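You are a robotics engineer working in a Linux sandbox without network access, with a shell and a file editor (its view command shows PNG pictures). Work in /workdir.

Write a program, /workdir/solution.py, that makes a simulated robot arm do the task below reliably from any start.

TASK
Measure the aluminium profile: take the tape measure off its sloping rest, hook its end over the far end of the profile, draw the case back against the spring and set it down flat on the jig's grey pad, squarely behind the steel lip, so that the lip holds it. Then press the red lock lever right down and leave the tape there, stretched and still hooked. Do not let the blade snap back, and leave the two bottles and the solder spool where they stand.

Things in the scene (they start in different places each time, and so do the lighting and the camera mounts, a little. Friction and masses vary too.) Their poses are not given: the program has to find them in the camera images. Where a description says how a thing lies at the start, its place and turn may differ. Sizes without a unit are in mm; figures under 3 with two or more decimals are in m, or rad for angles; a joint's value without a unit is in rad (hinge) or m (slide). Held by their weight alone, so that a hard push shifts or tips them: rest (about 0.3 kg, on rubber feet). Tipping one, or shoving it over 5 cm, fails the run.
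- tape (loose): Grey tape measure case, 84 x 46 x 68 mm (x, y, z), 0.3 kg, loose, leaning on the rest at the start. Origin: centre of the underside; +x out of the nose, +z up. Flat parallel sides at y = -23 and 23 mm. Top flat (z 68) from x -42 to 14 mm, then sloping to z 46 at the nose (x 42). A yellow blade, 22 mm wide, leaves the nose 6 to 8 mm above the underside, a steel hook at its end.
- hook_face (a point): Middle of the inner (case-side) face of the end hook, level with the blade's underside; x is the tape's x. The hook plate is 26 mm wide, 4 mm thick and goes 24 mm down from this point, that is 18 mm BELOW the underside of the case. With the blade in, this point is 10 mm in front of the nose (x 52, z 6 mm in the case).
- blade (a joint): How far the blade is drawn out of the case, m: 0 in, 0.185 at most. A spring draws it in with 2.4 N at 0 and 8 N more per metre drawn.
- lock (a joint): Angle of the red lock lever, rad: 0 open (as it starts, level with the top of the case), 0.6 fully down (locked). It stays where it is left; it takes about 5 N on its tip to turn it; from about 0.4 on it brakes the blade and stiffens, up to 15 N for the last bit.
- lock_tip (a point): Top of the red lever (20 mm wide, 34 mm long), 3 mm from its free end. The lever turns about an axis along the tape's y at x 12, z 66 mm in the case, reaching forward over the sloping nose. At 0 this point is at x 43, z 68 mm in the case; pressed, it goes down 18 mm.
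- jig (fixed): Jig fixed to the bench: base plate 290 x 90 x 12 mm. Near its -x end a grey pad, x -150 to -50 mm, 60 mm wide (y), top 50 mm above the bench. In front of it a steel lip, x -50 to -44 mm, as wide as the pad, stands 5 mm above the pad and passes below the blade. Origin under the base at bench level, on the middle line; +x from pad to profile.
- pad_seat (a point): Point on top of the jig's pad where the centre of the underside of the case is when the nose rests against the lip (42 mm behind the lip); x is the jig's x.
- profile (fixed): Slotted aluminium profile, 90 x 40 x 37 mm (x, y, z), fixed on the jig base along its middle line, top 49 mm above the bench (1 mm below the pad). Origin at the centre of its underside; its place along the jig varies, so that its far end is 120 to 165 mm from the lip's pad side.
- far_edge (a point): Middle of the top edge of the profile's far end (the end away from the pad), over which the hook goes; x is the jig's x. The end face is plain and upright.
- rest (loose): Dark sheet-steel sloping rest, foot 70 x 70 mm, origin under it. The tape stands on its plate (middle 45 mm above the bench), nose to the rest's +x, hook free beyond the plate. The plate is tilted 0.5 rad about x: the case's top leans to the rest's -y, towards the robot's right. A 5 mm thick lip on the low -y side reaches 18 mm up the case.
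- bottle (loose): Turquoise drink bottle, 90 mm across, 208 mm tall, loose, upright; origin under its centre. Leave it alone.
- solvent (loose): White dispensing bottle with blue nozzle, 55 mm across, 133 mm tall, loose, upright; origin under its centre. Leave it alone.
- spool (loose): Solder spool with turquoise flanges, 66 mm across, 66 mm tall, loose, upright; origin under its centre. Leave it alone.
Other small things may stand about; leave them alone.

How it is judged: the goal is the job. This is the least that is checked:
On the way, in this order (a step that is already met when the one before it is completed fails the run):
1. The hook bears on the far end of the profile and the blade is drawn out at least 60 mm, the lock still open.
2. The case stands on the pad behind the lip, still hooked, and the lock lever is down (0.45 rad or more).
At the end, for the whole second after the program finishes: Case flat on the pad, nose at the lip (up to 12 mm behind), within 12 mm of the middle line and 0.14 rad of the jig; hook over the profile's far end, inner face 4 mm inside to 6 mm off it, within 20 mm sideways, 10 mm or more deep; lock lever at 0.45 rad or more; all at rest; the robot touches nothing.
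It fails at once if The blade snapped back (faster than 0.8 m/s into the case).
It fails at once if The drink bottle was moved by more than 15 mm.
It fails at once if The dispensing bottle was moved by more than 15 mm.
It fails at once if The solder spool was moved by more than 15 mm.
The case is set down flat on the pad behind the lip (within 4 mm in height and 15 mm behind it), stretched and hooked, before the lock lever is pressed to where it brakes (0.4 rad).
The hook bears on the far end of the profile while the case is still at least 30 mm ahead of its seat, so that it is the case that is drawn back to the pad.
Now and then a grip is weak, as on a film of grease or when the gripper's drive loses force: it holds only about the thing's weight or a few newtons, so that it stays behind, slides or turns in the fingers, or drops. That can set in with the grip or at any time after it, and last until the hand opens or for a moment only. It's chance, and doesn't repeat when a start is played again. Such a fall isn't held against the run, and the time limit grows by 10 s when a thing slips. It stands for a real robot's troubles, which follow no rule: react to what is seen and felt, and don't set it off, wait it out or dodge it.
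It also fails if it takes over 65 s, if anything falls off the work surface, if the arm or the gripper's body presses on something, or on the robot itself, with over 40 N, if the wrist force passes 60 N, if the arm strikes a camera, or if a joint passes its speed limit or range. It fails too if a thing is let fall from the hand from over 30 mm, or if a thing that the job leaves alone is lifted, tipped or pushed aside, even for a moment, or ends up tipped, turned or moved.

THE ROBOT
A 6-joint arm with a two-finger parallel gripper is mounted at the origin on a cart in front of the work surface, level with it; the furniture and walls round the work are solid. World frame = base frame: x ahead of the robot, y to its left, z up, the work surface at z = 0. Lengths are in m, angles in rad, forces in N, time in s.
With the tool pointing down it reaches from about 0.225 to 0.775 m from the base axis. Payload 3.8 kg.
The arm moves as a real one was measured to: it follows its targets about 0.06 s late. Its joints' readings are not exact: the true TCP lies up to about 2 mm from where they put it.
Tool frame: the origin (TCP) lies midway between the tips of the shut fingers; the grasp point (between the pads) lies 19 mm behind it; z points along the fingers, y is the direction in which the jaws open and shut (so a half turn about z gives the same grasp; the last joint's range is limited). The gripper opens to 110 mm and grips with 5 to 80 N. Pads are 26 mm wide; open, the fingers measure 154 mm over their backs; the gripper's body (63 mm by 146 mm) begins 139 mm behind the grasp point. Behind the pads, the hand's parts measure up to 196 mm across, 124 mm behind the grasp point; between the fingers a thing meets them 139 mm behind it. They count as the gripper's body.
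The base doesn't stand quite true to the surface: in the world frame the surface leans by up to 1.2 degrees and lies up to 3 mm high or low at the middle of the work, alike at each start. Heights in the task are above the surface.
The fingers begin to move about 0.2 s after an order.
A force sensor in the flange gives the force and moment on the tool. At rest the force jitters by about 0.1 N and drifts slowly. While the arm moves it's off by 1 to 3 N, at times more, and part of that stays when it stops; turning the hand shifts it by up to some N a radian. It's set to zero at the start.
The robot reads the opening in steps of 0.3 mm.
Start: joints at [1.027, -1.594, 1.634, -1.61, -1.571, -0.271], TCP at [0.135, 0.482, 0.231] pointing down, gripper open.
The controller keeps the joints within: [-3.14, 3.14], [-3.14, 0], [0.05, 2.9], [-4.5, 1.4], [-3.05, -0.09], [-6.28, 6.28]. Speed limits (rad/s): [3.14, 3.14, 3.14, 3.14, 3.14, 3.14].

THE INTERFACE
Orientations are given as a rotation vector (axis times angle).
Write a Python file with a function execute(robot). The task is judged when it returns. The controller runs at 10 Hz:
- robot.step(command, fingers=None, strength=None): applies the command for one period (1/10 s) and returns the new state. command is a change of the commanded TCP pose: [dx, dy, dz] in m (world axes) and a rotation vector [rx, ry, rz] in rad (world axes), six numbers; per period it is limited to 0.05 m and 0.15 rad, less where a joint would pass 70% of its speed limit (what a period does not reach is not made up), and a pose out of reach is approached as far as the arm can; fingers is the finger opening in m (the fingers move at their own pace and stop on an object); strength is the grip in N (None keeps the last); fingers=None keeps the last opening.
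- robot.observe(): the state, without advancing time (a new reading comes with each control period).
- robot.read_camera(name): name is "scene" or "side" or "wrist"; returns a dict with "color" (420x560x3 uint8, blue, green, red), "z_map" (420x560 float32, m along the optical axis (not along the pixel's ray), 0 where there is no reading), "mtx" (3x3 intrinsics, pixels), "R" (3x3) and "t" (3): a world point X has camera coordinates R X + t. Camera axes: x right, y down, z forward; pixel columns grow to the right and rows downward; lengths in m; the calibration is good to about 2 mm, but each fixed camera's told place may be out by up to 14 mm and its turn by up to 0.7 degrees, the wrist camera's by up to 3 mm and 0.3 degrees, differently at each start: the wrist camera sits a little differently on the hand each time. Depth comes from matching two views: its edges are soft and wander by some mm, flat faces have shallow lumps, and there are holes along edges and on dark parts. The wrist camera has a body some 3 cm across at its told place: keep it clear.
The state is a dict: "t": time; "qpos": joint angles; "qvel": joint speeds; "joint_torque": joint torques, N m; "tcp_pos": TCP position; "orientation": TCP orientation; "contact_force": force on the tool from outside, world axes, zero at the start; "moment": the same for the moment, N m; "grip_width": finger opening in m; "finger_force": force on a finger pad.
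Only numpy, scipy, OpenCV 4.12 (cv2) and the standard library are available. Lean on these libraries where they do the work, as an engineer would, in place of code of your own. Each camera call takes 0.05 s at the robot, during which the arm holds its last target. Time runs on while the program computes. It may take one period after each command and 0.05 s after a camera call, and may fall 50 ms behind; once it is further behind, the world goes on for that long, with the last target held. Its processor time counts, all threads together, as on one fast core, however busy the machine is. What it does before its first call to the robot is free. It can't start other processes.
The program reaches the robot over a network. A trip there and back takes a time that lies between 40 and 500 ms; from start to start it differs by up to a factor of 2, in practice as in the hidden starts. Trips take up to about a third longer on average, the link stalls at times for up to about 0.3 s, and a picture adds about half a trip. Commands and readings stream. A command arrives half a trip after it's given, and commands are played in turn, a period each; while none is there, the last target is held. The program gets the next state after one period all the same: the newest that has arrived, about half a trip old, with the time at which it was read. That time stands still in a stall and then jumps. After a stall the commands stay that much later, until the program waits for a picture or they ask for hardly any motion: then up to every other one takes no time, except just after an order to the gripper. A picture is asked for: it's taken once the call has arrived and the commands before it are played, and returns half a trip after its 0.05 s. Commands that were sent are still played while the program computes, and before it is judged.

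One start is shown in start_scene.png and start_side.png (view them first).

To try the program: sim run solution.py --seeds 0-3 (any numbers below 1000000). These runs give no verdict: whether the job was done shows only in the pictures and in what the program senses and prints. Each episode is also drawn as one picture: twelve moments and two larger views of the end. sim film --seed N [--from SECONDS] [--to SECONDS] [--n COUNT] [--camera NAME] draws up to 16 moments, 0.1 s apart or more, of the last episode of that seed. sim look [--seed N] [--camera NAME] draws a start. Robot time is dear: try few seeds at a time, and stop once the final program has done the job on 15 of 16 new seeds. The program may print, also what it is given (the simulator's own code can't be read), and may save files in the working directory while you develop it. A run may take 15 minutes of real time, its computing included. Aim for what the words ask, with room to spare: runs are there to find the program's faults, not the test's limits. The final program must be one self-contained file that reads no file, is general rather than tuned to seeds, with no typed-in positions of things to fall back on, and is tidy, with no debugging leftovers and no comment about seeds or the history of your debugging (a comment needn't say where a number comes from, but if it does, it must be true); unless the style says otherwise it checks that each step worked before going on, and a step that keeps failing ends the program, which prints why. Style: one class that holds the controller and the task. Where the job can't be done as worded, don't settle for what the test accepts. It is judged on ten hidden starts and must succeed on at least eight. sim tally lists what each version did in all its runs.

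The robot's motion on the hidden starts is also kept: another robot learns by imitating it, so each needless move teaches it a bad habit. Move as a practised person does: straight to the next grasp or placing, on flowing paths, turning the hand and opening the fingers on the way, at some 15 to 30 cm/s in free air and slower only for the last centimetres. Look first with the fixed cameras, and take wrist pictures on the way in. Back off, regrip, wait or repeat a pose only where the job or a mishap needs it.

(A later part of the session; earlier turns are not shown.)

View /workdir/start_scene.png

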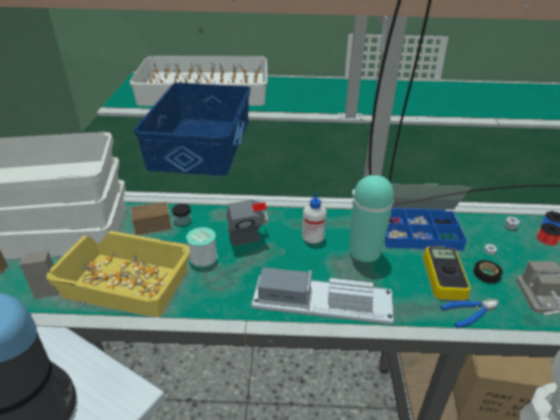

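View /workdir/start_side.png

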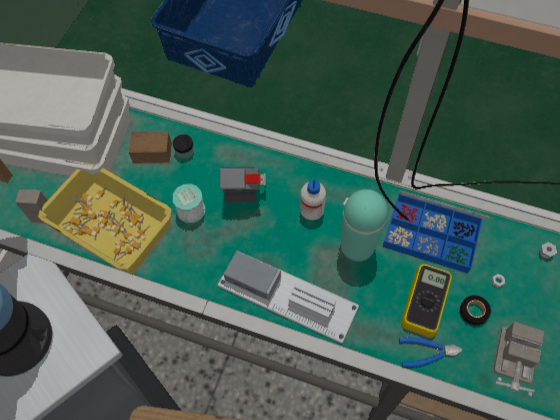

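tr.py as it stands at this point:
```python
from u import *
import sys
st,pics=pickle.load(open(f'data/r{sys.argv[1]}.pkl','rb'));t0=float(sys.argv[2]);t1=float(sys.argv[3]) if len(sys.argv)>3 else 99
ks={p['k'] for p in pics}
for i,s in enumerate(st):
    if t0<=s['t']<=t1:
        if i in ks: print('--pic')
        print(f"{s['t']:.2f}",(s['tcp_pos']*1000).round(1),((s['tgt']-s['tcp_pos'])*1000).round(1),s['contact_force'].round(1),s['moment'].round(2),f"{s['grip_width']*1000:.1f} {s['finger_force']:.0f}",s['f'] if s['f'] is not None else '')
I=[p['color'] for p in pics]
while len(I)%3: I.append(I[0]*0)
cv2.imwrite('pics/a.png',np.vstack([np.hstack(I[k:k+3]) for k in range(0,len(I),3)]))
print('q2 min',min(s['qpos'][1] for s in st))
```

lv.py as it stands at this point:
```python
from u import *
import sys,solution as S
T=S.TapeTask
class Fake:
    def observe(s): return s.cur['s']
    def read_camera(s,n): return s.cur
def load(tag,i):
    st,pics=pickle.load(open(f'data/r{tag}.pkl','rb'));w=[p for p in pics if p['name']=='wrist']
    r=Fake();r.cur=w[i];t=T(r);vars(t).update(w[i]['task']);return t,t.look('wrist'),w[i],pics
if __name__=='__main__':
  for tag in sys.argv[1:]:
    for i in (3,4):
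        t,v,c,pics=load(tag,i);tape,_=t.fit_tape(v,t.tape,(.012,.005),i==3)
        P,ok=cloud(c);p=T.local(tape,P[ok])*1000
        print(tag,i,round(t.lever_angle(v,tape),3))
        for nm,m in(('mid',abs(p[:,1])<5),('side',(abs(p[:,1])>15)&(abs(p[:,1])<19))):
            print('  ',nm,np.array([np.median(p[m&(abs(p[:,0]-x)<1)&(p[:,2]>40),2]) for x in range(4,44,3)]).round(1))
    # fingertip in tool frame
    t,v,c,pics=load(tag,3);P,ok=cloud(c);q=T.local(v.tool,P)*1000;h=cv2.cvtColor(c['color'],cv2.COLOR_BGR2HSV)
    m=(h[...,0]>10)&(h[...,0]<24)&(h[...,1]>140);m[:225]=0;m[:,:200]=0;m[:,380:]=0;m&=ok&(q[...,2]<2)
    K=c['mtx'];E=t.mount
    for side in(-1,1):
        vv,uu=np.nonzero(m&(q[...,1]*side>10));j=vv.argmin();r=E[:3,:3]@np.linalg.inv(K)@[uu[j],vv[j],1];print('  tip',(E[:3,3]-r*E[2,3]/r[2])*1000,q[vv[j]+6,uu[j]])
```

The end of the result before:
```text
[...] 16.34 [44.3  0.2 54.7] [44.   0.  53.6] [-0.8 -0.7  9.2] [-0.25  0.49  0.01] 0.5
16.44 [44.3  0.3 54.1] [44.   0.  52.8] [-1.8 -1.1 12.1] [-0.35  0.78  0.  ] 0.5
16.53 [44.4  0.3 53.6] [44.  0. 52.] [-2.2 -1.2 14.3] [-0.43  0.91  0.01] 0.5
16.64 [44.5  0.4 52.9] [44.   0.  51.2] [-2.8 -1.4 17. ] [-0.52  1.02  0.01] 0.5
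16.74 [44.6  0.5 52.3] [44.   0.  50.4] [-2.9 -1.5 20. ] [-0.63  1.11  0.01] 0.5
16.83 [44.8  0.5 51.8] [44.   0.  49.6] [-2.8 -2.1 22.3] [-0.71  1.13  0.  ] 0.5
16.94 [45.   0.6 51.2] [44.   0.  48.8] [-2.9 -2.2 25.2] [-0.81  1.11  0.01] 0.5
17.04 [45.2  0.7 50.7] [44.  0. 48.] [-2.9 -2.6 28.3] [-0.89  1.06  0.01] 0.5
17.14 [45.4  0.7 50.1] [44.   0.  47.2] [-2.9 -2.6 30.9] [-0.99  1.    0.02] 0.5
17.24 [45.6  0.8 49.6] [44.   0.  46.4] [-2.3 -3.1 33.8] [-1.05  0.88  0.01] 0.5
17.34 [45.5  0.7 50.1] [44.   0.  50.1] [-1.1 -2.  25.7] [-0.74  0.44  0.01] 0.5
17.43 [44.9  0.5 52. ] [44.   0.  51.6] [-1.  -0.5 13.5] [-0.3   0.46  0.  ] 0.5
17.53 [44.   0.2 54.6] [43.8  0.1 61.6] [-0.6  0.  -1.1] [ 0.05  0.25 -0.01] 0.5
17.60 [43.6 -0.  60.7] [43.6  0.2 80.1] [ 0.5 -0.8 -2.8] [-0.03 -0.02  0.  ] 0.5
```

```bash
cd /workdir; cat > probe.py <<'E'

def lock(self):
    X=0.044
    at=lambda z,x=X: self.tape @ self.pose((x, 0, z), pitch=np.pi)
    self.glide((self.shifted(self.target, (0, 0, 0.05)), 0.15), (at(.085), 0.15), blend=0.3)
    view = self.look("wrist")
    self.tape, support = self.fit_tape(view, self.tape, gates=(0.012, 0.005))
    last=.070
    for z,x in ((.063,X),(.059,X),(.056,X),(.054,X),(.052,X),(.050,X),(.052,.040),(.052,.036)):
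        self.wait_for(lambda s: s["grip_width"] < 0.005, 1.5,0.)
        self.glide((at(last+.002,x),.08),blend=.2); self.step(); f0=self.state['contact_force']; o=[]
        for zz in np.r_[np.arange(last+.001,z-1e-4,-.001),z,z,z]:
            self.step(at(zz,x)); f=(self.state['contact_force']-f0)@self.tape[:3,:3]
            o.append('%.1f:%.1f/%.1f'%(self.local(self.tape,self.state['tcp_pos'])[2]*1000,f[2],f[0]))
            if f[2]>40: break
        self.glide((at(.085),.08),blend=.2,limit=70); self.wait_for(lambda s: s["grip_width"] > 0.05, 1.5,.062)
        view = self.look("wrist"); t,_=self.fit_tape(view, self.tape, gates=(0.012, 0.005),lever_open=False)
        print(z,x,'angle %.3f'%self.lever_angle(view,t),(np.linalg.inv(self.tape)@t)[:3,3],' '.join(o)); last=max(z+.002,.058)
TapeTask.lock=lock
E
cat solution.py tail.py probe.py > dev.py; sim run dev.py --seeds 13 | tail -14
```

```text
    blade 0.09069685794865698
    11.9833 True
    12.375 True
    0.063 0.044 angle 0.108 [-0.     -0.0003 -0.0002] 71.9:0.2/-0.1 71.3:-0.2/0.1 70.2:-0.3/-0.1 69.2:-0.1/-0.4 68.3:-0.2/-0.4 67.2:2.4/-0.4 66.6:4.9/-0.6 65.5:5.0/-0.7 64.6:5.4/-0.7 63.6:5.5/-0.8 63.4:5.6/-0.7 63.4:5.5/-0.6
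    0.059 0.044 angle 0.293 [ 0.0001 -0.0016 -0.0001] 66.9:0.3/-0.2 66.4:-0.1/-0.3 65.4:0.4/-0.4 64.3:1.4/-0.6 63.5:5.1/-1.4 62.6:6.5/-1.8 61.8:6.6/-1.8 60.7:6.8/-1.7 59.7:7.0/-1.6 59.4:6.9/-1.7 59.4:6.7/-1.5
    0.056 0.044 angle 0.403 [ 0.     -0.0016 -0.0002] 63.1:0.1/0.1 62.3:-0.1/0.1 61.4:-0.2/0.1 60.4:1.5/-0.4 59.7:4.7/-0.7 58.9:6.2/-1.3 58.4:6.0/-1.2 58.4:6.0/-1.2 56.5:7.9/-1.0 56.6:7.7/-1.1
    0.054 0.044 angle 0.458 [-0.0002 -0.0002 -0.0002] 60.0:0.2/0.0 59.2:0.3/0.0 58.3:1.2/-0.3 57.4:3.6/-0.4 56.6:7.5/-0.7 55.9:13.4/-2.7 55.3:17.9/-3.1 55.2:18.6/-3.3 55.2:18.6/-3.3
    0.052 0.044 angle 0.507 [-0.0003 -0.0015 -0.0002] 60.0:0.3/-0.1 59.3:0.2/-0.0 58.3:0.5/0.1 57.2:0.8/0.1 56.4:1.8/-0.2 55.7:10.8/-2.0 55.2:18.7/-2.8 54.7:23.0/-2.8 54.0:27.7/-2.5 54.0:28.0/-2.4 54.0:27.7/-2.3
    0.05 0.044 angle 0.553 [-0.0003 -0.0006 -0.0001] 60.0:0.1/0.4 59.3:-0.2/0.1 58.3:-0.1/0.2 57.3:-0.2/-0.2 56.2:1.1/-0.2 55.5:7.8/-1.5 55.0:14.6/-1.8 54.5:22.0/-2.1 54.0:28.0/-2.7 53.4:32.7/-2.1 52.8:37.0/-1.8 52.8:37.3/-1.9 52.8:37.0/-1.9
    0.052 0.04 angle 0.558 [-0.0002 -0.0006 -0.0001] 60.0:0.4/-0.1 59.1:0.1/-0.2 58.2:-0.1/-0.1 57.2:0.9/-0.3 56.4:3.1/0.1 55.6:7.7/-0.7 55.1:15.1/-1.9 54.5:24.2/-3.6 54.0:31.1/-3.8 54.1:29.8/-3.5 54.1:29.6/-3.4
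    0.052 0.036 angle 0.549 [-0.0007 -0.0016 -0.0001] 60.2:-0.3/-0.3 59.6:1.2/0.3 58.7:3.6/2.1 58.3:4.5/3.2 57.5:7.8/2.9 56.7:11.1/4.1 55.9:13.0/3.3 55.3:20.8/1.9 54.7:29.8/-0.4 54.5:32.7/-1.2 54.6:32.1/-1.1
    log 98626
seed 13 drawn, picture: /workdir/pics/film_22_13.png
1 run
```

```bash
cd /workdir; cat > probe.py <<'E'

def lock(self):
    tau=.6
    def at(th):
        return self.tape@self.pose(LEVER_AXIS,pitch=th)@self.pose((.034,0,.002),pitch=tau-th)@self.pose((-.003,0,0),pitch=np.pi)
    top=self.shifted(at(0),(0,0,.02))
    self.glide((self.shifted(self.target, (0, 0, 0.055)), 0.15), (top, 0.15), blend=0.3)
    view = self.look("wrist")
    self.tape, support = self.fit_tape(view, self.tape, gates=(0.012, 0.005)); print(support)
    last=0
    for th in (.3,.45,.55,.62,.68,.74):
        self.wait_for(lambda s: s["grip_width"] < 0.005, 1.5,0.)
        self.glide((at(last-.1),.08),blend=.2); self.step(); f0=self.state['contact_force']; o=[]
        for a in np.r_[np.arange(last-.07,th,.03),th,th,th]:
            self.step(at(a)); f=(self.state['contact_force']-f0)@self.tape[:3,:3]
            o.append('%.1f:%.1f/%.1f/%.1f'%(self.local(self.tape,self.state['tcp_pos'])[2]*1000,f[2],f[0],f[1]))
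            if np.linalg.norm(f)>30: break
        self.glide((top,.08),blend=.2,limit=70); self.wait_for(lambda s: s["grip_width"] > 0.05, 1.5,.062)
        view = self.look("wrist"); t,_=self.fit_tape(view, self.tape, gates=(0.012, 0.005),lever_open=False)
        print(th,'angle %.3f'%self.lever_angle(view,t),(np.linalg.inv(self.tape)@t)[:3,3],' '.join(o)); last=min(th,.55)
TapeTask.lock=lock
E
cat solution.py tail.py probe.py > dev.py; sim run dev.py --seeds 8 | tail -14
```

```text
    hold 0.9907692307692307 0.0001167033440156497 0.010612154304226832
    blade 0.09040047754359534
    11.8583 True
    12.3583 True
    0.9769230769230769
    0.3 angle 0.131 [-0.0002  0.0012 -0.0001] 73.1:0.1/-0.3/0.0 72.4:-0.4/-0.1/0.2 71.3:-0.4/0.1/0.1 70.3:-0.1/-0.3/0.0 69.4:-0.0/-0.1/-0.2 68.3:0.1/-0.3/0.0 67.3:0.4/-0.7/-0.0 66.3:2.0/-0.2/-0.2 65.4:3.8/0.0/0.1 64.4:3.9/-0.3/0.1 63.5:3.7/0.2/0.0 62.5:3.7/0.5/-0.0 61.4:5.2/0.8/0.1 60.6:7.7/1.1/-0.2 60.2:8.7/1.6/-0.0 60.1:8.8/1.6/-0.2
    0.45 angle 0.260 [-0.0001 -0.0027 -0.0002] 62.8:0.1/-0.1/0.0 62.0:0.4/-0.2/-0.2 61.1:3.2/0.6/-0.1 60.3:8.1/1.7/-0.2 59.6:11.3/2.8/-0.5 58.8:15.1/3.2/-1.2 58.1:15.5/3.7/5.0 57.4:20.9/4.9/4.8 56.7:25.5/5.7/4.4 56.5:24.3/5.5/6.5 56.4:24.5/5.4/6.4
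    0.55 angle 0.344 [-0.0001 -0.0035 -0.0002] 58.6:0.8/0.0/-0.1 57.9:4.8/0.8/0.0 57.3:8.2/1.7/0.9 56.6:13.9/3.2/0.3 55.9:17.3/4.2/0.4 55.3:21.2/5.7/0.4 54.7:25.3/7.0/0.1 54.3:27.5/7.8/0.1 54.3:27.2/7.3/0.1
    0.62 angle 0.398 [-0.0015 -0.0141 -0.0002] 56.2:-0.4/-0.4/0.0 55.7:3.3/0.4/0.2 55.0:9.5/2.6/-0.0 54.5:14.1/4.0/-0.1 53.8:18.3/6.0/-0.5 52.7:-18.5/-1.7/-0.6 49.9:-23.4/-0.8/-2.4 49.6:-23.0/-0.5/-2.5
    0.68 angle 0.409 [-0.0014 -0.0147 -0.0002] 54.7:0.1/0.1/0.1 53.9:-0.2/0.3/0.1 52.9:-0.4/0.1/-0.1 52.0:-0.2/0.4/0.2 51.1:-0.2/0.0/-0.3 50.2:-0.1/0.3/-0.1 49.3:0.1/0.3/-0.3 48.5:-0.2/0.7/-0.2 47.9:-0.2/0.5/-0.2 47.9:-0.2/0.3/-0.1
    0.74 angle 0.403 [-0.0015 -0.0151 -0.0002] 54.6:0.2/0.2/-0.1 53.8:0.1/0.1/0.1 52.8:0.2/-0.3/0.0 52.0:-0.4/0.1/0.3 51.0:-0.0/0.0/0.2 50.1:-0.1/0.0/0.0 49.3:0.1/0.5/0.4 48.4:0.0/0.3/0.4 47.6:-0.2/0.0/0.2 46.8:0.7/0.8/0.1 46.3:1.4/1.4/-0.0 46.3:1.6/1.4/0.0
    log 94907
seed 8 drawn, picture: /workdir/pics/film_23_8.png
1 run
```

```bash
cd /workdir; python3 tr.py 94907 16.2 25.5 | awk '{print}' | cut -c1-130
```

```bash
cd /workdir; sim film --seed 8 --from 19.3 --to 22.3 --n 4 --camera scene
```

```text
16.27 [ 481.3 -272.2  116.1] [ 0.  -0.  -0.4] [2.4 5.3 2. ] [-1.44 -0.46 -0.01] 0.5 0 
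16.38 [ 481.3 -272.2  115. ] [ 0.  -0.  -0.3] [2.5 5.5 2.2] [-1.45 -0.47 -0.02] 0.5 0 
16.48 [ 481.3 -272.2  114.1] [-0.   0.  -0.4] [2.3 5.9 2.4] [-1.4  -0.44 -0.02] 0.5 0 
16.58 [ 481.3 -272.1  113.1] [-0.  -0.  -0.4] [2.4 5.3 4.1] [-1.1  -0.33 -0.01] 0.5 1 
16.68 [ 481.3 -272.1  112.2] [-0.  -0.  -0.5] [2.7 5.2 5.9] [-0.84 -0.24  0.01] 0.5 2 
16.78 [ 481.3 -272.   111.2] [-0.   0.  -0.5] [2.6 5.5 6. ] [-0.88 -0.26 -0.02] 0.5 2 
16.88 [ 481.3 -271.9  110.3] [-0.1  0.1 -0.6] [2.7 4.9 5.7] [-0.92 -0.29 -0.  ] 0.5 2 
16.98 [ 481.3 -271.8  109.3] [-0.1  0.1 -0.6] [2.7 4.7 5.7] [-0.97 -0.3   0.  ] 0.5 2 
17.08 [ 481.2 -271.6  108.2] [-0.1  0.2 -0.6] [2.9 4.4 7.3] [-0.88 -0.26  0.01] 0.5 2 
17.18 [ 481.2 -271.5  107.3] [-0.1  0.2 -0.7] [2.7 4.  9.7] [-0.62 -0.13  0.01] 0.5 4 
17.28 [ 481.2 -271.4  106.9] [-0.1  0.2 -0.6] [ 3.   3.5 10.7] [-0.45 -0.07  0.05] 0.5 4 
17.38 [ 481.2 -271.4  106.9] [-0.1  0.2 -0.6] [ 2.9  3.5 10.8] [-0.44 -0.05  0.04] 0.5 4 
17.48 [ 481.2 -271.4  106.9] [-0.1  0.2 -0.6] [ 2.9  3.4 10.6] [-0.47 -0.06  0.05] 0.5 4 
17.58 [ 481.1 -271.4  107.7] [-0.1  0.2 -0.1] [2.8 3.8 5.3] [-1.28 -0.43 -0.02] 0.5 2 
17.60 [ 481.1 -271.4  108.1] [-0.3  0.3  6.2] [2.8 3.8 2.7] [-1.57 -0.55 -0.06] 0.5 1 
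17.78 [ 480.5 -271.   119.9] [-0.1  0.   2.4] [2.4 6.  1.6] [-1.35 -0.44 -0.01] 0.5 0 
17.88 [ 480.2 -270.8  127.3] [-0.1  0.   2.9] [2.1 6.1 0.8] [-1.43 -0.47 -0.01] 0.5 0 
17.98 [ 480.  -270.8  133.8] [-0.1  0.1  1.9] [2.9 5.4 1.2] [-1.4  -0.45 -0.01] 0.5 0 
18.08 [ 479.9 -270.8  136.2] [-0.1  0.1  0. ] [2.9 5.6 1.2] [-1.41 -0.46 -0.02] 0.5 0 0.062
18.18 [ 479.8 -270.7  136.3] [-0.   0.  -0.1] [2.7 5.8 1.3] [-1.43 -0.47 -0.01] 0.5 0 0.062
18.28 [ 479.8 -270.7  136.2] [-0.  0. -0.] [2.7 5.6 1.1] [-1.44 -0.48 -0.01] 2.1 0 0.062
18.38 [ 479.8 -270.7  136.2] [ 0.  0. -0.] [2.8 5.5 1.1] [-1.43 -0.48 -0.01] 32.8 0 0.062
18.48 [ 479.8 -270.7  136.2] [-0. -0. -0.] [2.8 5.4 1.1] [-1.42 -0.47 -0.01] 57.9 0 0.062
--pic
18.74 [ 479.8 -270.7  136.2] [0. 0. 0.] [2.6 5.8 1. ] [-1.44 -0.48 -0.02] 61.9 0 0.0
18.84 [ 479.8 -270.7  136.2] [ 0.  0. -0.] [2.7 5.7 0.9] [-1.43 -0.47 -0.02] 61.9 0 0.0
18.94 [ 479.8 -270.7  136.2] [-0. -0.  0.] [2.8 5.7 1.1] [-1.44 -0.47 -0.01] 50.5 0 0.0
19.03 [ 479.8 -270.7  136.2] [ 0.  0. -0.] [2.8 5.7 1.1] [-1.44 -0.47 -0.01] 16.6 0 0.0
19.13 [ 479.8 -270.7  136.2] [-0. -0. -0.] [2.8 5.5 1.1] [-1.43 -0.47 -0.01] 2.1 0 0.0
19.24 [ 479.8 -270.7  136.1] [-0.   0.   0.1] [2.6 5.9 1.6] [-1.39 -0.45 -0.01] 0.5 0 
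19.33 [ 480.  -270.8  134.8] [-0.1  0.   0. ] [3.  5.5 2.7] [-1.3  -0.41 -0.01] 0.5 0 
19.44 [ 480.3 -271.1  128.5] [-0.1  0.1 -0.2] [2.3 6.  2.9] [-1.41 -0.45 -0.01] 0.5 0 
19.53 [ 480.6 -271.4  121.2] [ 0. -0. -1.] [3.2 5.5 1.8] [-1.46 -0.47 -0.02] 0.5 0 
19.64 [ 481.  -271.6  113.2] [ 0.1 -0.1 -0.6] [2.4 5.9 1.2] [-1.55 -0.52 -0.03] 0.5 0 
19.74 [ 481.1 -271.7  109.9] [ 0.1 -0.1 -0.2] [2.3 5.7 1.5] [-1.52 -0.49 -0.02] 0.5 0 
19.84 [ 481.2 -271.8  109.6] [ 0.  -0.   0.1] [2.3 5.6 2.2] [-1.43 -0.46 -0.02] 0.5 0 
19.93 [ 481.2 -271.8  109.6] [-0.  -0.   0.1] [2.3 5.7 2.3] [-1.42 -0.45 -0.01] 0.5 0 
20.03 [ 481.2 -271.7  108.8] [-0.   0.  -0.1] [2.1 5.7 2.6] [-1.38 -0.44 -0.02] 0.5 0 
20.13 [ 481.2 -271.5  107.9] [-0.   0.  -0.2] [2.4 4.9 5.4] [-1.01 -0.29  0.  ] 0.5 2 
20.24 [ 481.2 -271.3  107.1] [-0.1  0.1 -0.4] [ 2.6  3.8 10.3] [-0.35  0.01  0.07] 0.5 4 
20.33 [ 481.1 -271.2  106.4] [-0.1  0.2 -0.7] [ 2.7  2.6 13.4] [-0.08  0.16  0.1 ] 0.5 5 
20.44 [ 481.1 -271.   105.6] [-0.2  0.3 -0.9] [ 2.2  2.  17.2] [0.34 0.36 0.16] 0.5 8 
20.53 [ 481.6 -270.6  104.9] [-0.8  0.2 -1.2] [ 8.2  3.5 17.7] [ 0.91 -1.21 -0.94] 0.5 13 
20.63 [ 481.7 -270.3  104.2] [-1.   0.2 -1.4] [ 8.3  2.1 23.1] [ 1.4  -0.9  -0.84] 0.5 15 
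20.74 [ 481.7 -270.1  103.5] [-1.1  0.3 -1.7] [ 8.2  1.2 27.6] [ 1.94 -0.72 -0.82] 0.5 17 
20.83 [ 481.8 -269.9  103.3] [-1.3  0.3 -1.8] [10.1  2.1 26.5] [ 1.96 -1.24 -1.16] 0.5 19 
20.93 [ 481.9 -269.9  103.2] [-1.3  0.3 -1.7] [ 9.9  2.2 26.7] [ 1.99 -1.21 -1.15] 0.5 19 
21.04 [ 481.8 -269.8  103.3] [-1.3  0.2 -1.8] [ 9.7  2.1 25.3] [ 1.78 -1.31 -1.19] 0.5 18 
21.13 [ 481.7 -269.9  104.3] [-1.2  0.3 -1.5] [ 9.1  2.3 14.1] [-0.03 -1.65 -1.03] 0.5 13 
21.24 [ 480.7 -270.1  109.6] [-0.3  0.2 -0.1] [3.7 5.5 0.6] [-1.5  -0.66 -0.11] 0.5 0 
21.34 [ 480.2 -270.1  117.2] [ 0.  -0.   0.3] [2.  6.3 1.1] [-1.42 -0.48 -0.02] 0.5 0 
21.43 [ 480.1 -270.4  124.5] [-0.  -0.   0.9] [2.6 5.9 1.5] [-1.42 -0.46 -0.02] 0.5 0 
21.54 [ 480.  -270.7  132.5] [-0.1  0.   0.6] [2.3 5.5 2.6] [-1.32 -0.42 -0.02] 0.5 0 
21.64 [ 479.9 -270.8  135.9] [-0.1  0.1  0.2] [2.2 5.5 1.8] [-1.37 -0.44 -0.01] 0.5 0 
21.74 [ 479.8 -270.7  136.3] [-0.   0.  -0.1] [2.4 5.5 1.3] [-1.44 -0.46 -0.03] 0.5 0 0.062
21.83 [ 479.8 -270.7  136.2] [-0.  0. -0.] [2.3 5.4 1.3] [-1.44 -0.47 -0.02] 0.5 0 0.062
21.93 [ 479.8 -270.7  136.2] [-0. -0. -0.] [2.3 5.4 1.3] [-1.44 -0.47 -0.01] 7.2 0 0.062
22.04 [ 479.8 -270.7  136.2] [-0. -0. -0.] [2.2 5.3 1.4] [-1.44 -0.47 -0.01] 45.7 0 0.062
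22.14 [ 479.8 -270.7  136.2] [0. 0. 0.] [2.2 5.3 1.4] [-1.43 -0.47 -0.02] 60.1 0 0.062
--pic
22.37 [ 479.8 -270.7  136.2] [-0. -0.  0.] [2.3 5.3 1.3] [-1.44 -0.47 -0.02] 61.9 0 0.0
22.47 [ 479.8 -270.7  136.2] [0. 0. 0.] [2.4 5.3 1.4] [-1.44 -0.46 -0.01] 61.9 0 0.0
22.57 [ 479.8 -270.7  136.2] [0. 0. 0.] [2.2 5.5 1.5] [-1.45 -0.47 -0.02] 52.9 0 0.0
22.68 [ 479.8 -270.7  136.2] [-0. -0.  0.] [2.4 5.2 1.4] [-1.44 -0.47 -0.02] 13.9 0 0.0
22.77 [ 479.8 -270.7  136.2] [0. 0. 0.] [2.4 5.5 1.4] [-1.44 -0.46 -0.02] 2.1 0 0.0
22.88 [ 479.9 -270.7  136. ] [-0.   0.   0.2] [2.2 5.4 1.5] [-1.4  -0.46 -0.02] 0.5 0 
22.98 [ 480.  -270.7  134.2] [-0.1  0.   0.7] [2.4 5.7 2.9] [-1.32 -0.42 -0.02] 0.5 0 
23.07 [ 480.2 -270.8  128.4] [-0.1  0.1 -0.2] [2.3 5.6 2. ] [-1.41 -0.44 -0.01] 0.5 0 
23.17 [ 480.4 -270.8  120.5] [-0.   0.  -0.3] [2.2 5.3 2.1] [-1.45 -0.47 -0.01] 0.5 0 
23.27 [ 480.6 -270.7  112. ] [ 0.  -0.   0.2] [2.4 5.7 1.9] [-1.48 -0.48 -0.02] 0.5 0 
23.37 [ 480.9 -270.6  106.5] [ 0.  -0.2 -0.7] [5.5 6.1 7. ] [-0.11 -1.01 -0.61] 0.5 5 
23.47 [ 481.3 -270.4  105.4] [-0.4 -0.4 -0.7] [ 4.7  6.6 13.6] [ 0.96 -0.49 -0.52] 0.5 7 
23.57 [ 481.4 -270.4  105.4] [-0.5 -0.3 -0.7] [ 4.6  6.5 14.3] [ 1.04 -0.46 -0.51] 0.5 7 
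23.68 [ 481.3 -270.2  104.7] [-0.5 -0.3 -0.9] [ 4.9  5.8 18.4] [ 1.6  -0.28 -0.51] 0.5 9 
23.77 [ 481.4 -269.9  104. ] [-0.7 -0.2 -1.3] [ 6.1  5.1 21.7] [ 2.05 -0.37 -0.66] 0.5 13 
23.88 [ 481.4 -269.6  103.3] [-0.8 -0.1 -1.5] [ 5.9  3.4 27.4] [ 2.66 -0.04 -0.58] 0.5 15 
23.98 [ 481.3 -269.4  102.7] [-0.9  0.1 -1.8] [ 6.2  2.5 30.8] [ 2.93  0.07 -0.55] 0.5 18 
24.07 [ 481.3 -269.1  102.1] [-0.9  0.2 -2.1] [ 6.7  1.  34.8] [ 3.29  0.25 -0.51] 0.5 20 
24.17 [ 481.3 -268.9  101.5] [-1.   0.4 -2.5] [ 6.9 -0.4 38.8] [ 3.58  0.38 -0.48] 0.5 22 
24.27 [ 481.2 -268.7  101.1] [-1.1  0.5 -2.6] [ 7.  -1.1 41. ] [ 3.72  0.47 -0.45] 0.5 24 
24.38 [ 481.2 -268.7  101.1] [-1.1  0.5 -2.6] [ 6.9 -0.7 40.7] [ 3.74  0.47 -0.47] 0.5 24 
24.48 [ 481.2 -268.7  101.2] [-1.1  0.5 -2.7] [ 7.2 -0.7 39.5] [ 3.51  0.37 -0.49] 0.5 24 
24.57 [ 481.1 -268.9  102.3] [-1.   0.6 -2.5] [ 8.3  0.4 25.3] [ 1.44 -0.67 -0.74] 0.5 19 
24.68 [ 480.7 -269.2  106.9] [-0.7  0.5 -0.5] [5.2 2.8 1.6] [-1.97 -1.16 -0.34] 0.5 3 
24.77 [ 480.  -269.2  113.5] [-0.  -0.   0.9] [2.  4.8 1.1] [-1.43 -0.46 -0.  ] 0.5 0 
24.88 [ 479.9 -269.8  122.1] [-0.  -0.   0.3] [2.8 5.2 2. ] [-1.43 -0.47 -0.01] 0.5 0 
24.98 [ 479.9 -270.3  129.9] [-0.   0.   0.4] [2.9 5.8 2. ] [-1.38 -0.44 -0.02] 0.5 0 
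25.07 [ 479.9 -270.7  135.2] [-0.1  0.1  0.5] [2.7 5.7 2.2] [-1.32 -0.42 -0.01] 0.5 0 
25.17 [ 479.9 -270.8  136.2] [-0.1  0.1 -0. ] [2.5 5.5 1.3] [-1.42 -0.45 -0.02] 0.5 0 0.062
25.27 [ 479.8 -270.7  136.2] [-0.  0. -0.] [2.8 5.4 1.4] [-1.44 -0.48 -0.01] 0.5 0 0.062
25.38 [ 479.8 -270.7  136.2] [-0. -0. -0.] [2.6 5.5 1.3] [-1.45 -0.46 -0.01] 9.6 0 0.062
25.48 [ 479.8 -270.7  136.2] [-0. -0.  0.] [2.6 5.4 1.2] [-1.43 -0.46 -0.03] 45.7 0 0.062
q2 min -1.618512
```

```text
picture: /workdir/pics/part_4_8.png
```

```bash
cd /workdir; cat > probe.py <<'E'

def lock(self):
    at=lambda z: self.tape @ self.pose((X, 0, z), yaw=YAW,pitch=np.pi)
    self.glide((self.shifted(self.target, (0, 0, 0.06)), 0.15), (at(.09), 0.15), blend=0.3)
    view = self.look("wrist")
    self.tape, support = self.fit_tape(view, self.tape, gates=(0.012, 0.005))
    last=.070
    for z in ZS:
        self.wait_for(lambda s: s["grip_width"] < W+0.003, 1.5,W)
        self.glide((at(last+.002),.08),blend=.2); self.step(); f0=self.state['contact_force']; o=[]
        for zz in np.r_[np.arange(last+.001,z-1e-4,-.001),z,z]:
            self.step(at(zz)); f=(self.state['contact_force']-f0)@self.tape[:3,:3]
            o.append('%.1f:%.0f/%.0f/%.0f'%(self.local(self.tape,self.state['tcp_pos'])[2]*1000,f[2],f[0],f[1]))
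            if f[2]>33: break
        self.glide((at(.09),.08),blend=.2,limit=70); self.wait_for(lambda s: s["grip_width"] > 0.06, 1.5,.08)
        view = self.look("wrist"); t,_=self.fit_tape(view, self.tape, gates=(0.012, 0.005),lever_open=False)
        print(z,'angle %.3f'%self.lever_angle(view,t),(np.linalg.inv(self.tape)@t)[:3,3],' '.join(o)); last=max(z+.002,.056)
TapeTask.lock=lock
E
(cat solution.py tail.py probe.py; echo "X=.043;YAW=0;W=.010;ZS=(.053,.050,.047)") > dev.py; sim run dev.py --seeds 8 | grep angle
(cat solution.py tail.py probe.py; echo "X=.037;YAW=np.pi/2;W=.0;ZS=(.052,.049,.046)") > dev.py; sim run dev.py --seeds 8 | grep -e angle -e seed
```

```text
    0.053 angle 0.452 [-0.0006  0.003  -0.0002] 71.9:0/-0/0 71.8:1/-0/0 70.7:0/0/0 69.8:1/0/0 68.8:0/0/0 67.7:1/0/-0 66.8:0/0/-0 65.7:3/0/-0 65.0:5/-1/-1 64.1:6/-1/-1 63.2:6/-1/-1 62.1:6/-1/-1 61.2:7/-1/-0 60.3:7/-1/-1 59.2:7/-1/-1 58.2:7/-1/-0 57.2:7/-1/-0 56.2:8/-1/-0 55.3:9/-1/-0 54.5:11/-1/-1 53.9:11/-1/-0
    0.05 angle 0.538 [-0.0007 -0.0008 -0.0002] 58.0:0/0/-0 57.1:-0/-0/-0 56.1:1/-0/-0 55.3:3/-0/0 54.4:7/-1/-1 53.8:11/-1/-1 53.0:12/-1/-1 52.1:15/-2/-2 51.3:16/-2/-3 51.2:16/-2/-3
    0.047 angle 0.213 [0.0315 0.     0.0047] 57.9:0/-0/-0 57.1:-0/0/0 56.1:-0/0/0 55.0:-0/-0/0 54.1:2/-1/-0 53.3:4/-0/-1 52.5:7/-1/-1 51.8:11/-1/-2 51.2:17/-2/-3 50.4:21/-3/-3 49.8:25/-4/-4 48.9:22/-4/-4 48.6:21/-3/-4
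seed 8: ran (29.77 s)
    0.052 angle 0.473 [-0.0004 -0.0004  0.    ] 71.9:0/-0/0 71.0:-0/0/0 70.0:-0/0/-0 68.9:-0/0/0 67.9:0/-0/0 67.0:-0/-0/0 66.0:2/-0/-0 65.2:5/-1/-1 64.4:5/-1/-1 63.4:5/-1/-1 62.8:6/-1/-1 62.8:6/-1/-1 61.2:6/-2/-1 60.2:6/-1/-1 59.2:6/-2/-1 58.3:6/-1/-1 57.2:6/-1/-0 56.3:6/-1/-0 55.4:7/-0/-0 54.5:10/-1/-1 53.8:14/-3/-1 53.2:17/-4/-2
    0.049 angle 0.512 [-0.0005 -0.0005  0.0001] 57.9:0/0/0 57.1:0/-0/-0 56.1:0/0/-0 55.0:0/0/-0 54.1:4/-1/-1 53.6:11/-3/-2 53.1:18/-4/-3 52.5:22/-4/-2 51.8:25/-3/-3 51.2:28/-3/-3 51.2:29/-3/-4
    0.046 angle 0.535 [-0.0005 -0.0002  0.    ] 58.0:-0/0/0 57.1:-0/0/-0 56.0:-0/0/0 55.1:0/0/0 54.2:2/-0/-0 54.2:2/-0/-0 53.5:7/-1/-1 53.1:9/-2/-1 52.5:16/-3/-2 52.0:22/-3/-3 51.4:27/-3/-3 50.9:30/-3/-4 50.2:34/-3/-4
seed 8 drawn, picture: /workdir/pics/film_25_8.png
```

```bash
cd /workdir; sed -i "s/o.append('%.1f:%.0f\/%.0f\/%.0f'%(self.local(self.tape,self.state\['tcp_pos'\])\[2\]\*1000,f\[2\],f\[0\],f\[1\]))/o.append('%.1f:%.0f\/%.0f\/%.0f(%.1f)'%(self.local(self.tape,self.state['tcp_pos'])[2]*1000,f[2],f[0],f[1],self.state['grip_width']*1000))/" probe.py
(cat solution.py tail.py probe.py; echo "X=.043;YAW=0;W=.005;ZS=(.050,.0485,.047,.0455)") > dev.py; sim run dev.py --seeds 8 | grep angle
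cat > fc.py <<'E'
from lv import *
import glob
for f in sorted(glob.glob('data/r*.pkl')):
    tag=f[6:-4];t,v,c,pics=load(tag,0);P,ok=cloud(c);q=T.local(v.tool,P)*1000;h=cv2.cvtColor(c['color'],cv2.COLOR_BGR2HSV)
    m=(h[...,0]>10)&(h[...,0]<24)&(h[...,1]>140);m[:225]=0;m&=ok&(q[...,2]<2);K=c['mtx'];E=t.mount;tips=[]
    for side in(-1,1):
        vv,uu=np.nonzero(m&(q[...,1]*side>10));j=vv.argmin();r=E[:3,:3]@np.linalg.inv(K)@[uu[j],vv[j],1];tips.append((E[:3,3]-r*E[2,3]/r[2])*1000)
    p=q[ok];o=[]
    for z in(-20,-35,-50,-70,-90):
        k=(abs(p[:,2]-z)<5)&(abs(p[:,1])>42)&(abs(p[:,1])<50)&(p[:,0]<0);o.append(np.median(p[k,0]))
    t2=load(tag,2)[0]
    print(tag,np.mean(tips,0)[:2].round(1),np.round(o,1),'held y',round(T.world(t2.held,(0,0,.045))[1]*1000,1))
E
python3 fc.py
```

```text
    0.05 angle 0.533 [-0.0005 -0.0009 -0.0001] 71.9:0/-0/0(5.1) 71.8:1/-0/0(5.1) 70.7:0/0/0(5.1) 69.8:1/0/0(5.1) 68.8:0/0/0(5.1) 67.7:0/0/-0(5.1) 66.8:0/0/-0(5.1) 65.8:4/-0/-1(5.1) 65.0:6/-1/-1(5.1) 64.1:6/-1/-1(5.1) 63.2:6/-1/-1(5.1) 62.2:6/-1/-1(5.1) 61.2:7/-1/-0(5.1) 60.3:7/-1/-1(5.1) 59.2:7/-1/-1(5.1) 58.2:7/-1/-1(5.1) 57.2:7/-1/-0(5.1) 56.2:8/-1/-1(5.1) 55.3:9/-1/-0(5.1) 54.6:13/-3/-1(5.1) 53.9:18/-4/-2(5.1) 53.5:21/-4/-3(5.1) 53.5:21/-4/-3(5.1) 52.4:29/-2/-3(5.1)
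    0.0485 angle 0.544 [-0.0006 -0.0016 -0.0001] 57.9:1/0/-0(5.1) 57.1:1/-0/0(5.1) 56.0:0/-0/-0(5.1) 55.0:1/0/-0(5.1) 54.2:6/-1/-1(5.1) 53.7:12/-2/-2(5.1) 53.3:18/-2/-3(5.1) 52.7:25/-2/-3(5.1) 52.3:30/-2/-4(5.1) 51.7:35/-2/-5(5.1)
    0.047 angle 0.556 [-0.0005 -0.0012 -0.0001] 57.9:1/-0/-0(5.1) 57.1:0/0/-0(5.1) 56.1:0/0/-1(5.1) 55.0:0/0/-0(5.1) 54.2:5/-1/-1(5.1) 53.6:11/-2/-2(5.1) 53.2:16/-2/-3(5.1) 52.7:23/-2/-3(5.1) 52.2:30/-2/-5(5.1) 51.7:35/-2/-5(5.1)
    0.0455 angle 0.553 [-0.0003  0.0011 -0.0001] 57.8:1/-0/0(5.1) 57.1:0/-0/0(5.1) 56.0:0/0/0(5.1) 55.0:0/-0/-0(5.1) 54.1:5/-1/-1(5.1) 53.6:11/-2/-1(5.1) 53.1:17/-2/-2(5.1) 52.7:23/-2/-3(5.1) 52.3:29/-2/-4(5.1) 51.8:34/-2/-5(5.1)
24016 [-9.3  3.6] [ -9.7  -9.2  -9.6 -10.2 -10.4] held y 1.9
26331 [-10.8   1.2] [-12.  -12.  -12.1 -12.8 -12.9] held y 1.2
3417 [-13.   -0.3] [-13.3 -13.2 -13.2 -13.8 -14.1] held y -1.6
5101 [-11.8   1.1] [-11.8 -11.7 -12.  -12.8 -13. ] held y 0.1
75676 [-8.9  2.5] [-11.2 -11.  -11.3 -11.7 -12. ] held y -0.9
81508 [-10.1  -0.6] [-11.1 -10.8 -11.1 -12.1 -12.1] held y -1.1
92862 [-9.9  1.3] [-10.4 -10.4 -10.6 -11.4 -11.9] held y 1.4
94907 [-10.1   1. ] [-10.9 -10.7 -11.1 -11.4 -12.1] held y 0.3
95466 [-8.9 -0.6] [-9.  -8.4 -8.8 -9.6 -9.8] held y -1.2
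98626 [-10.4  -0.6] [-11.  -11.  -11.3 -11.8 -11.8] held y -2.0
```

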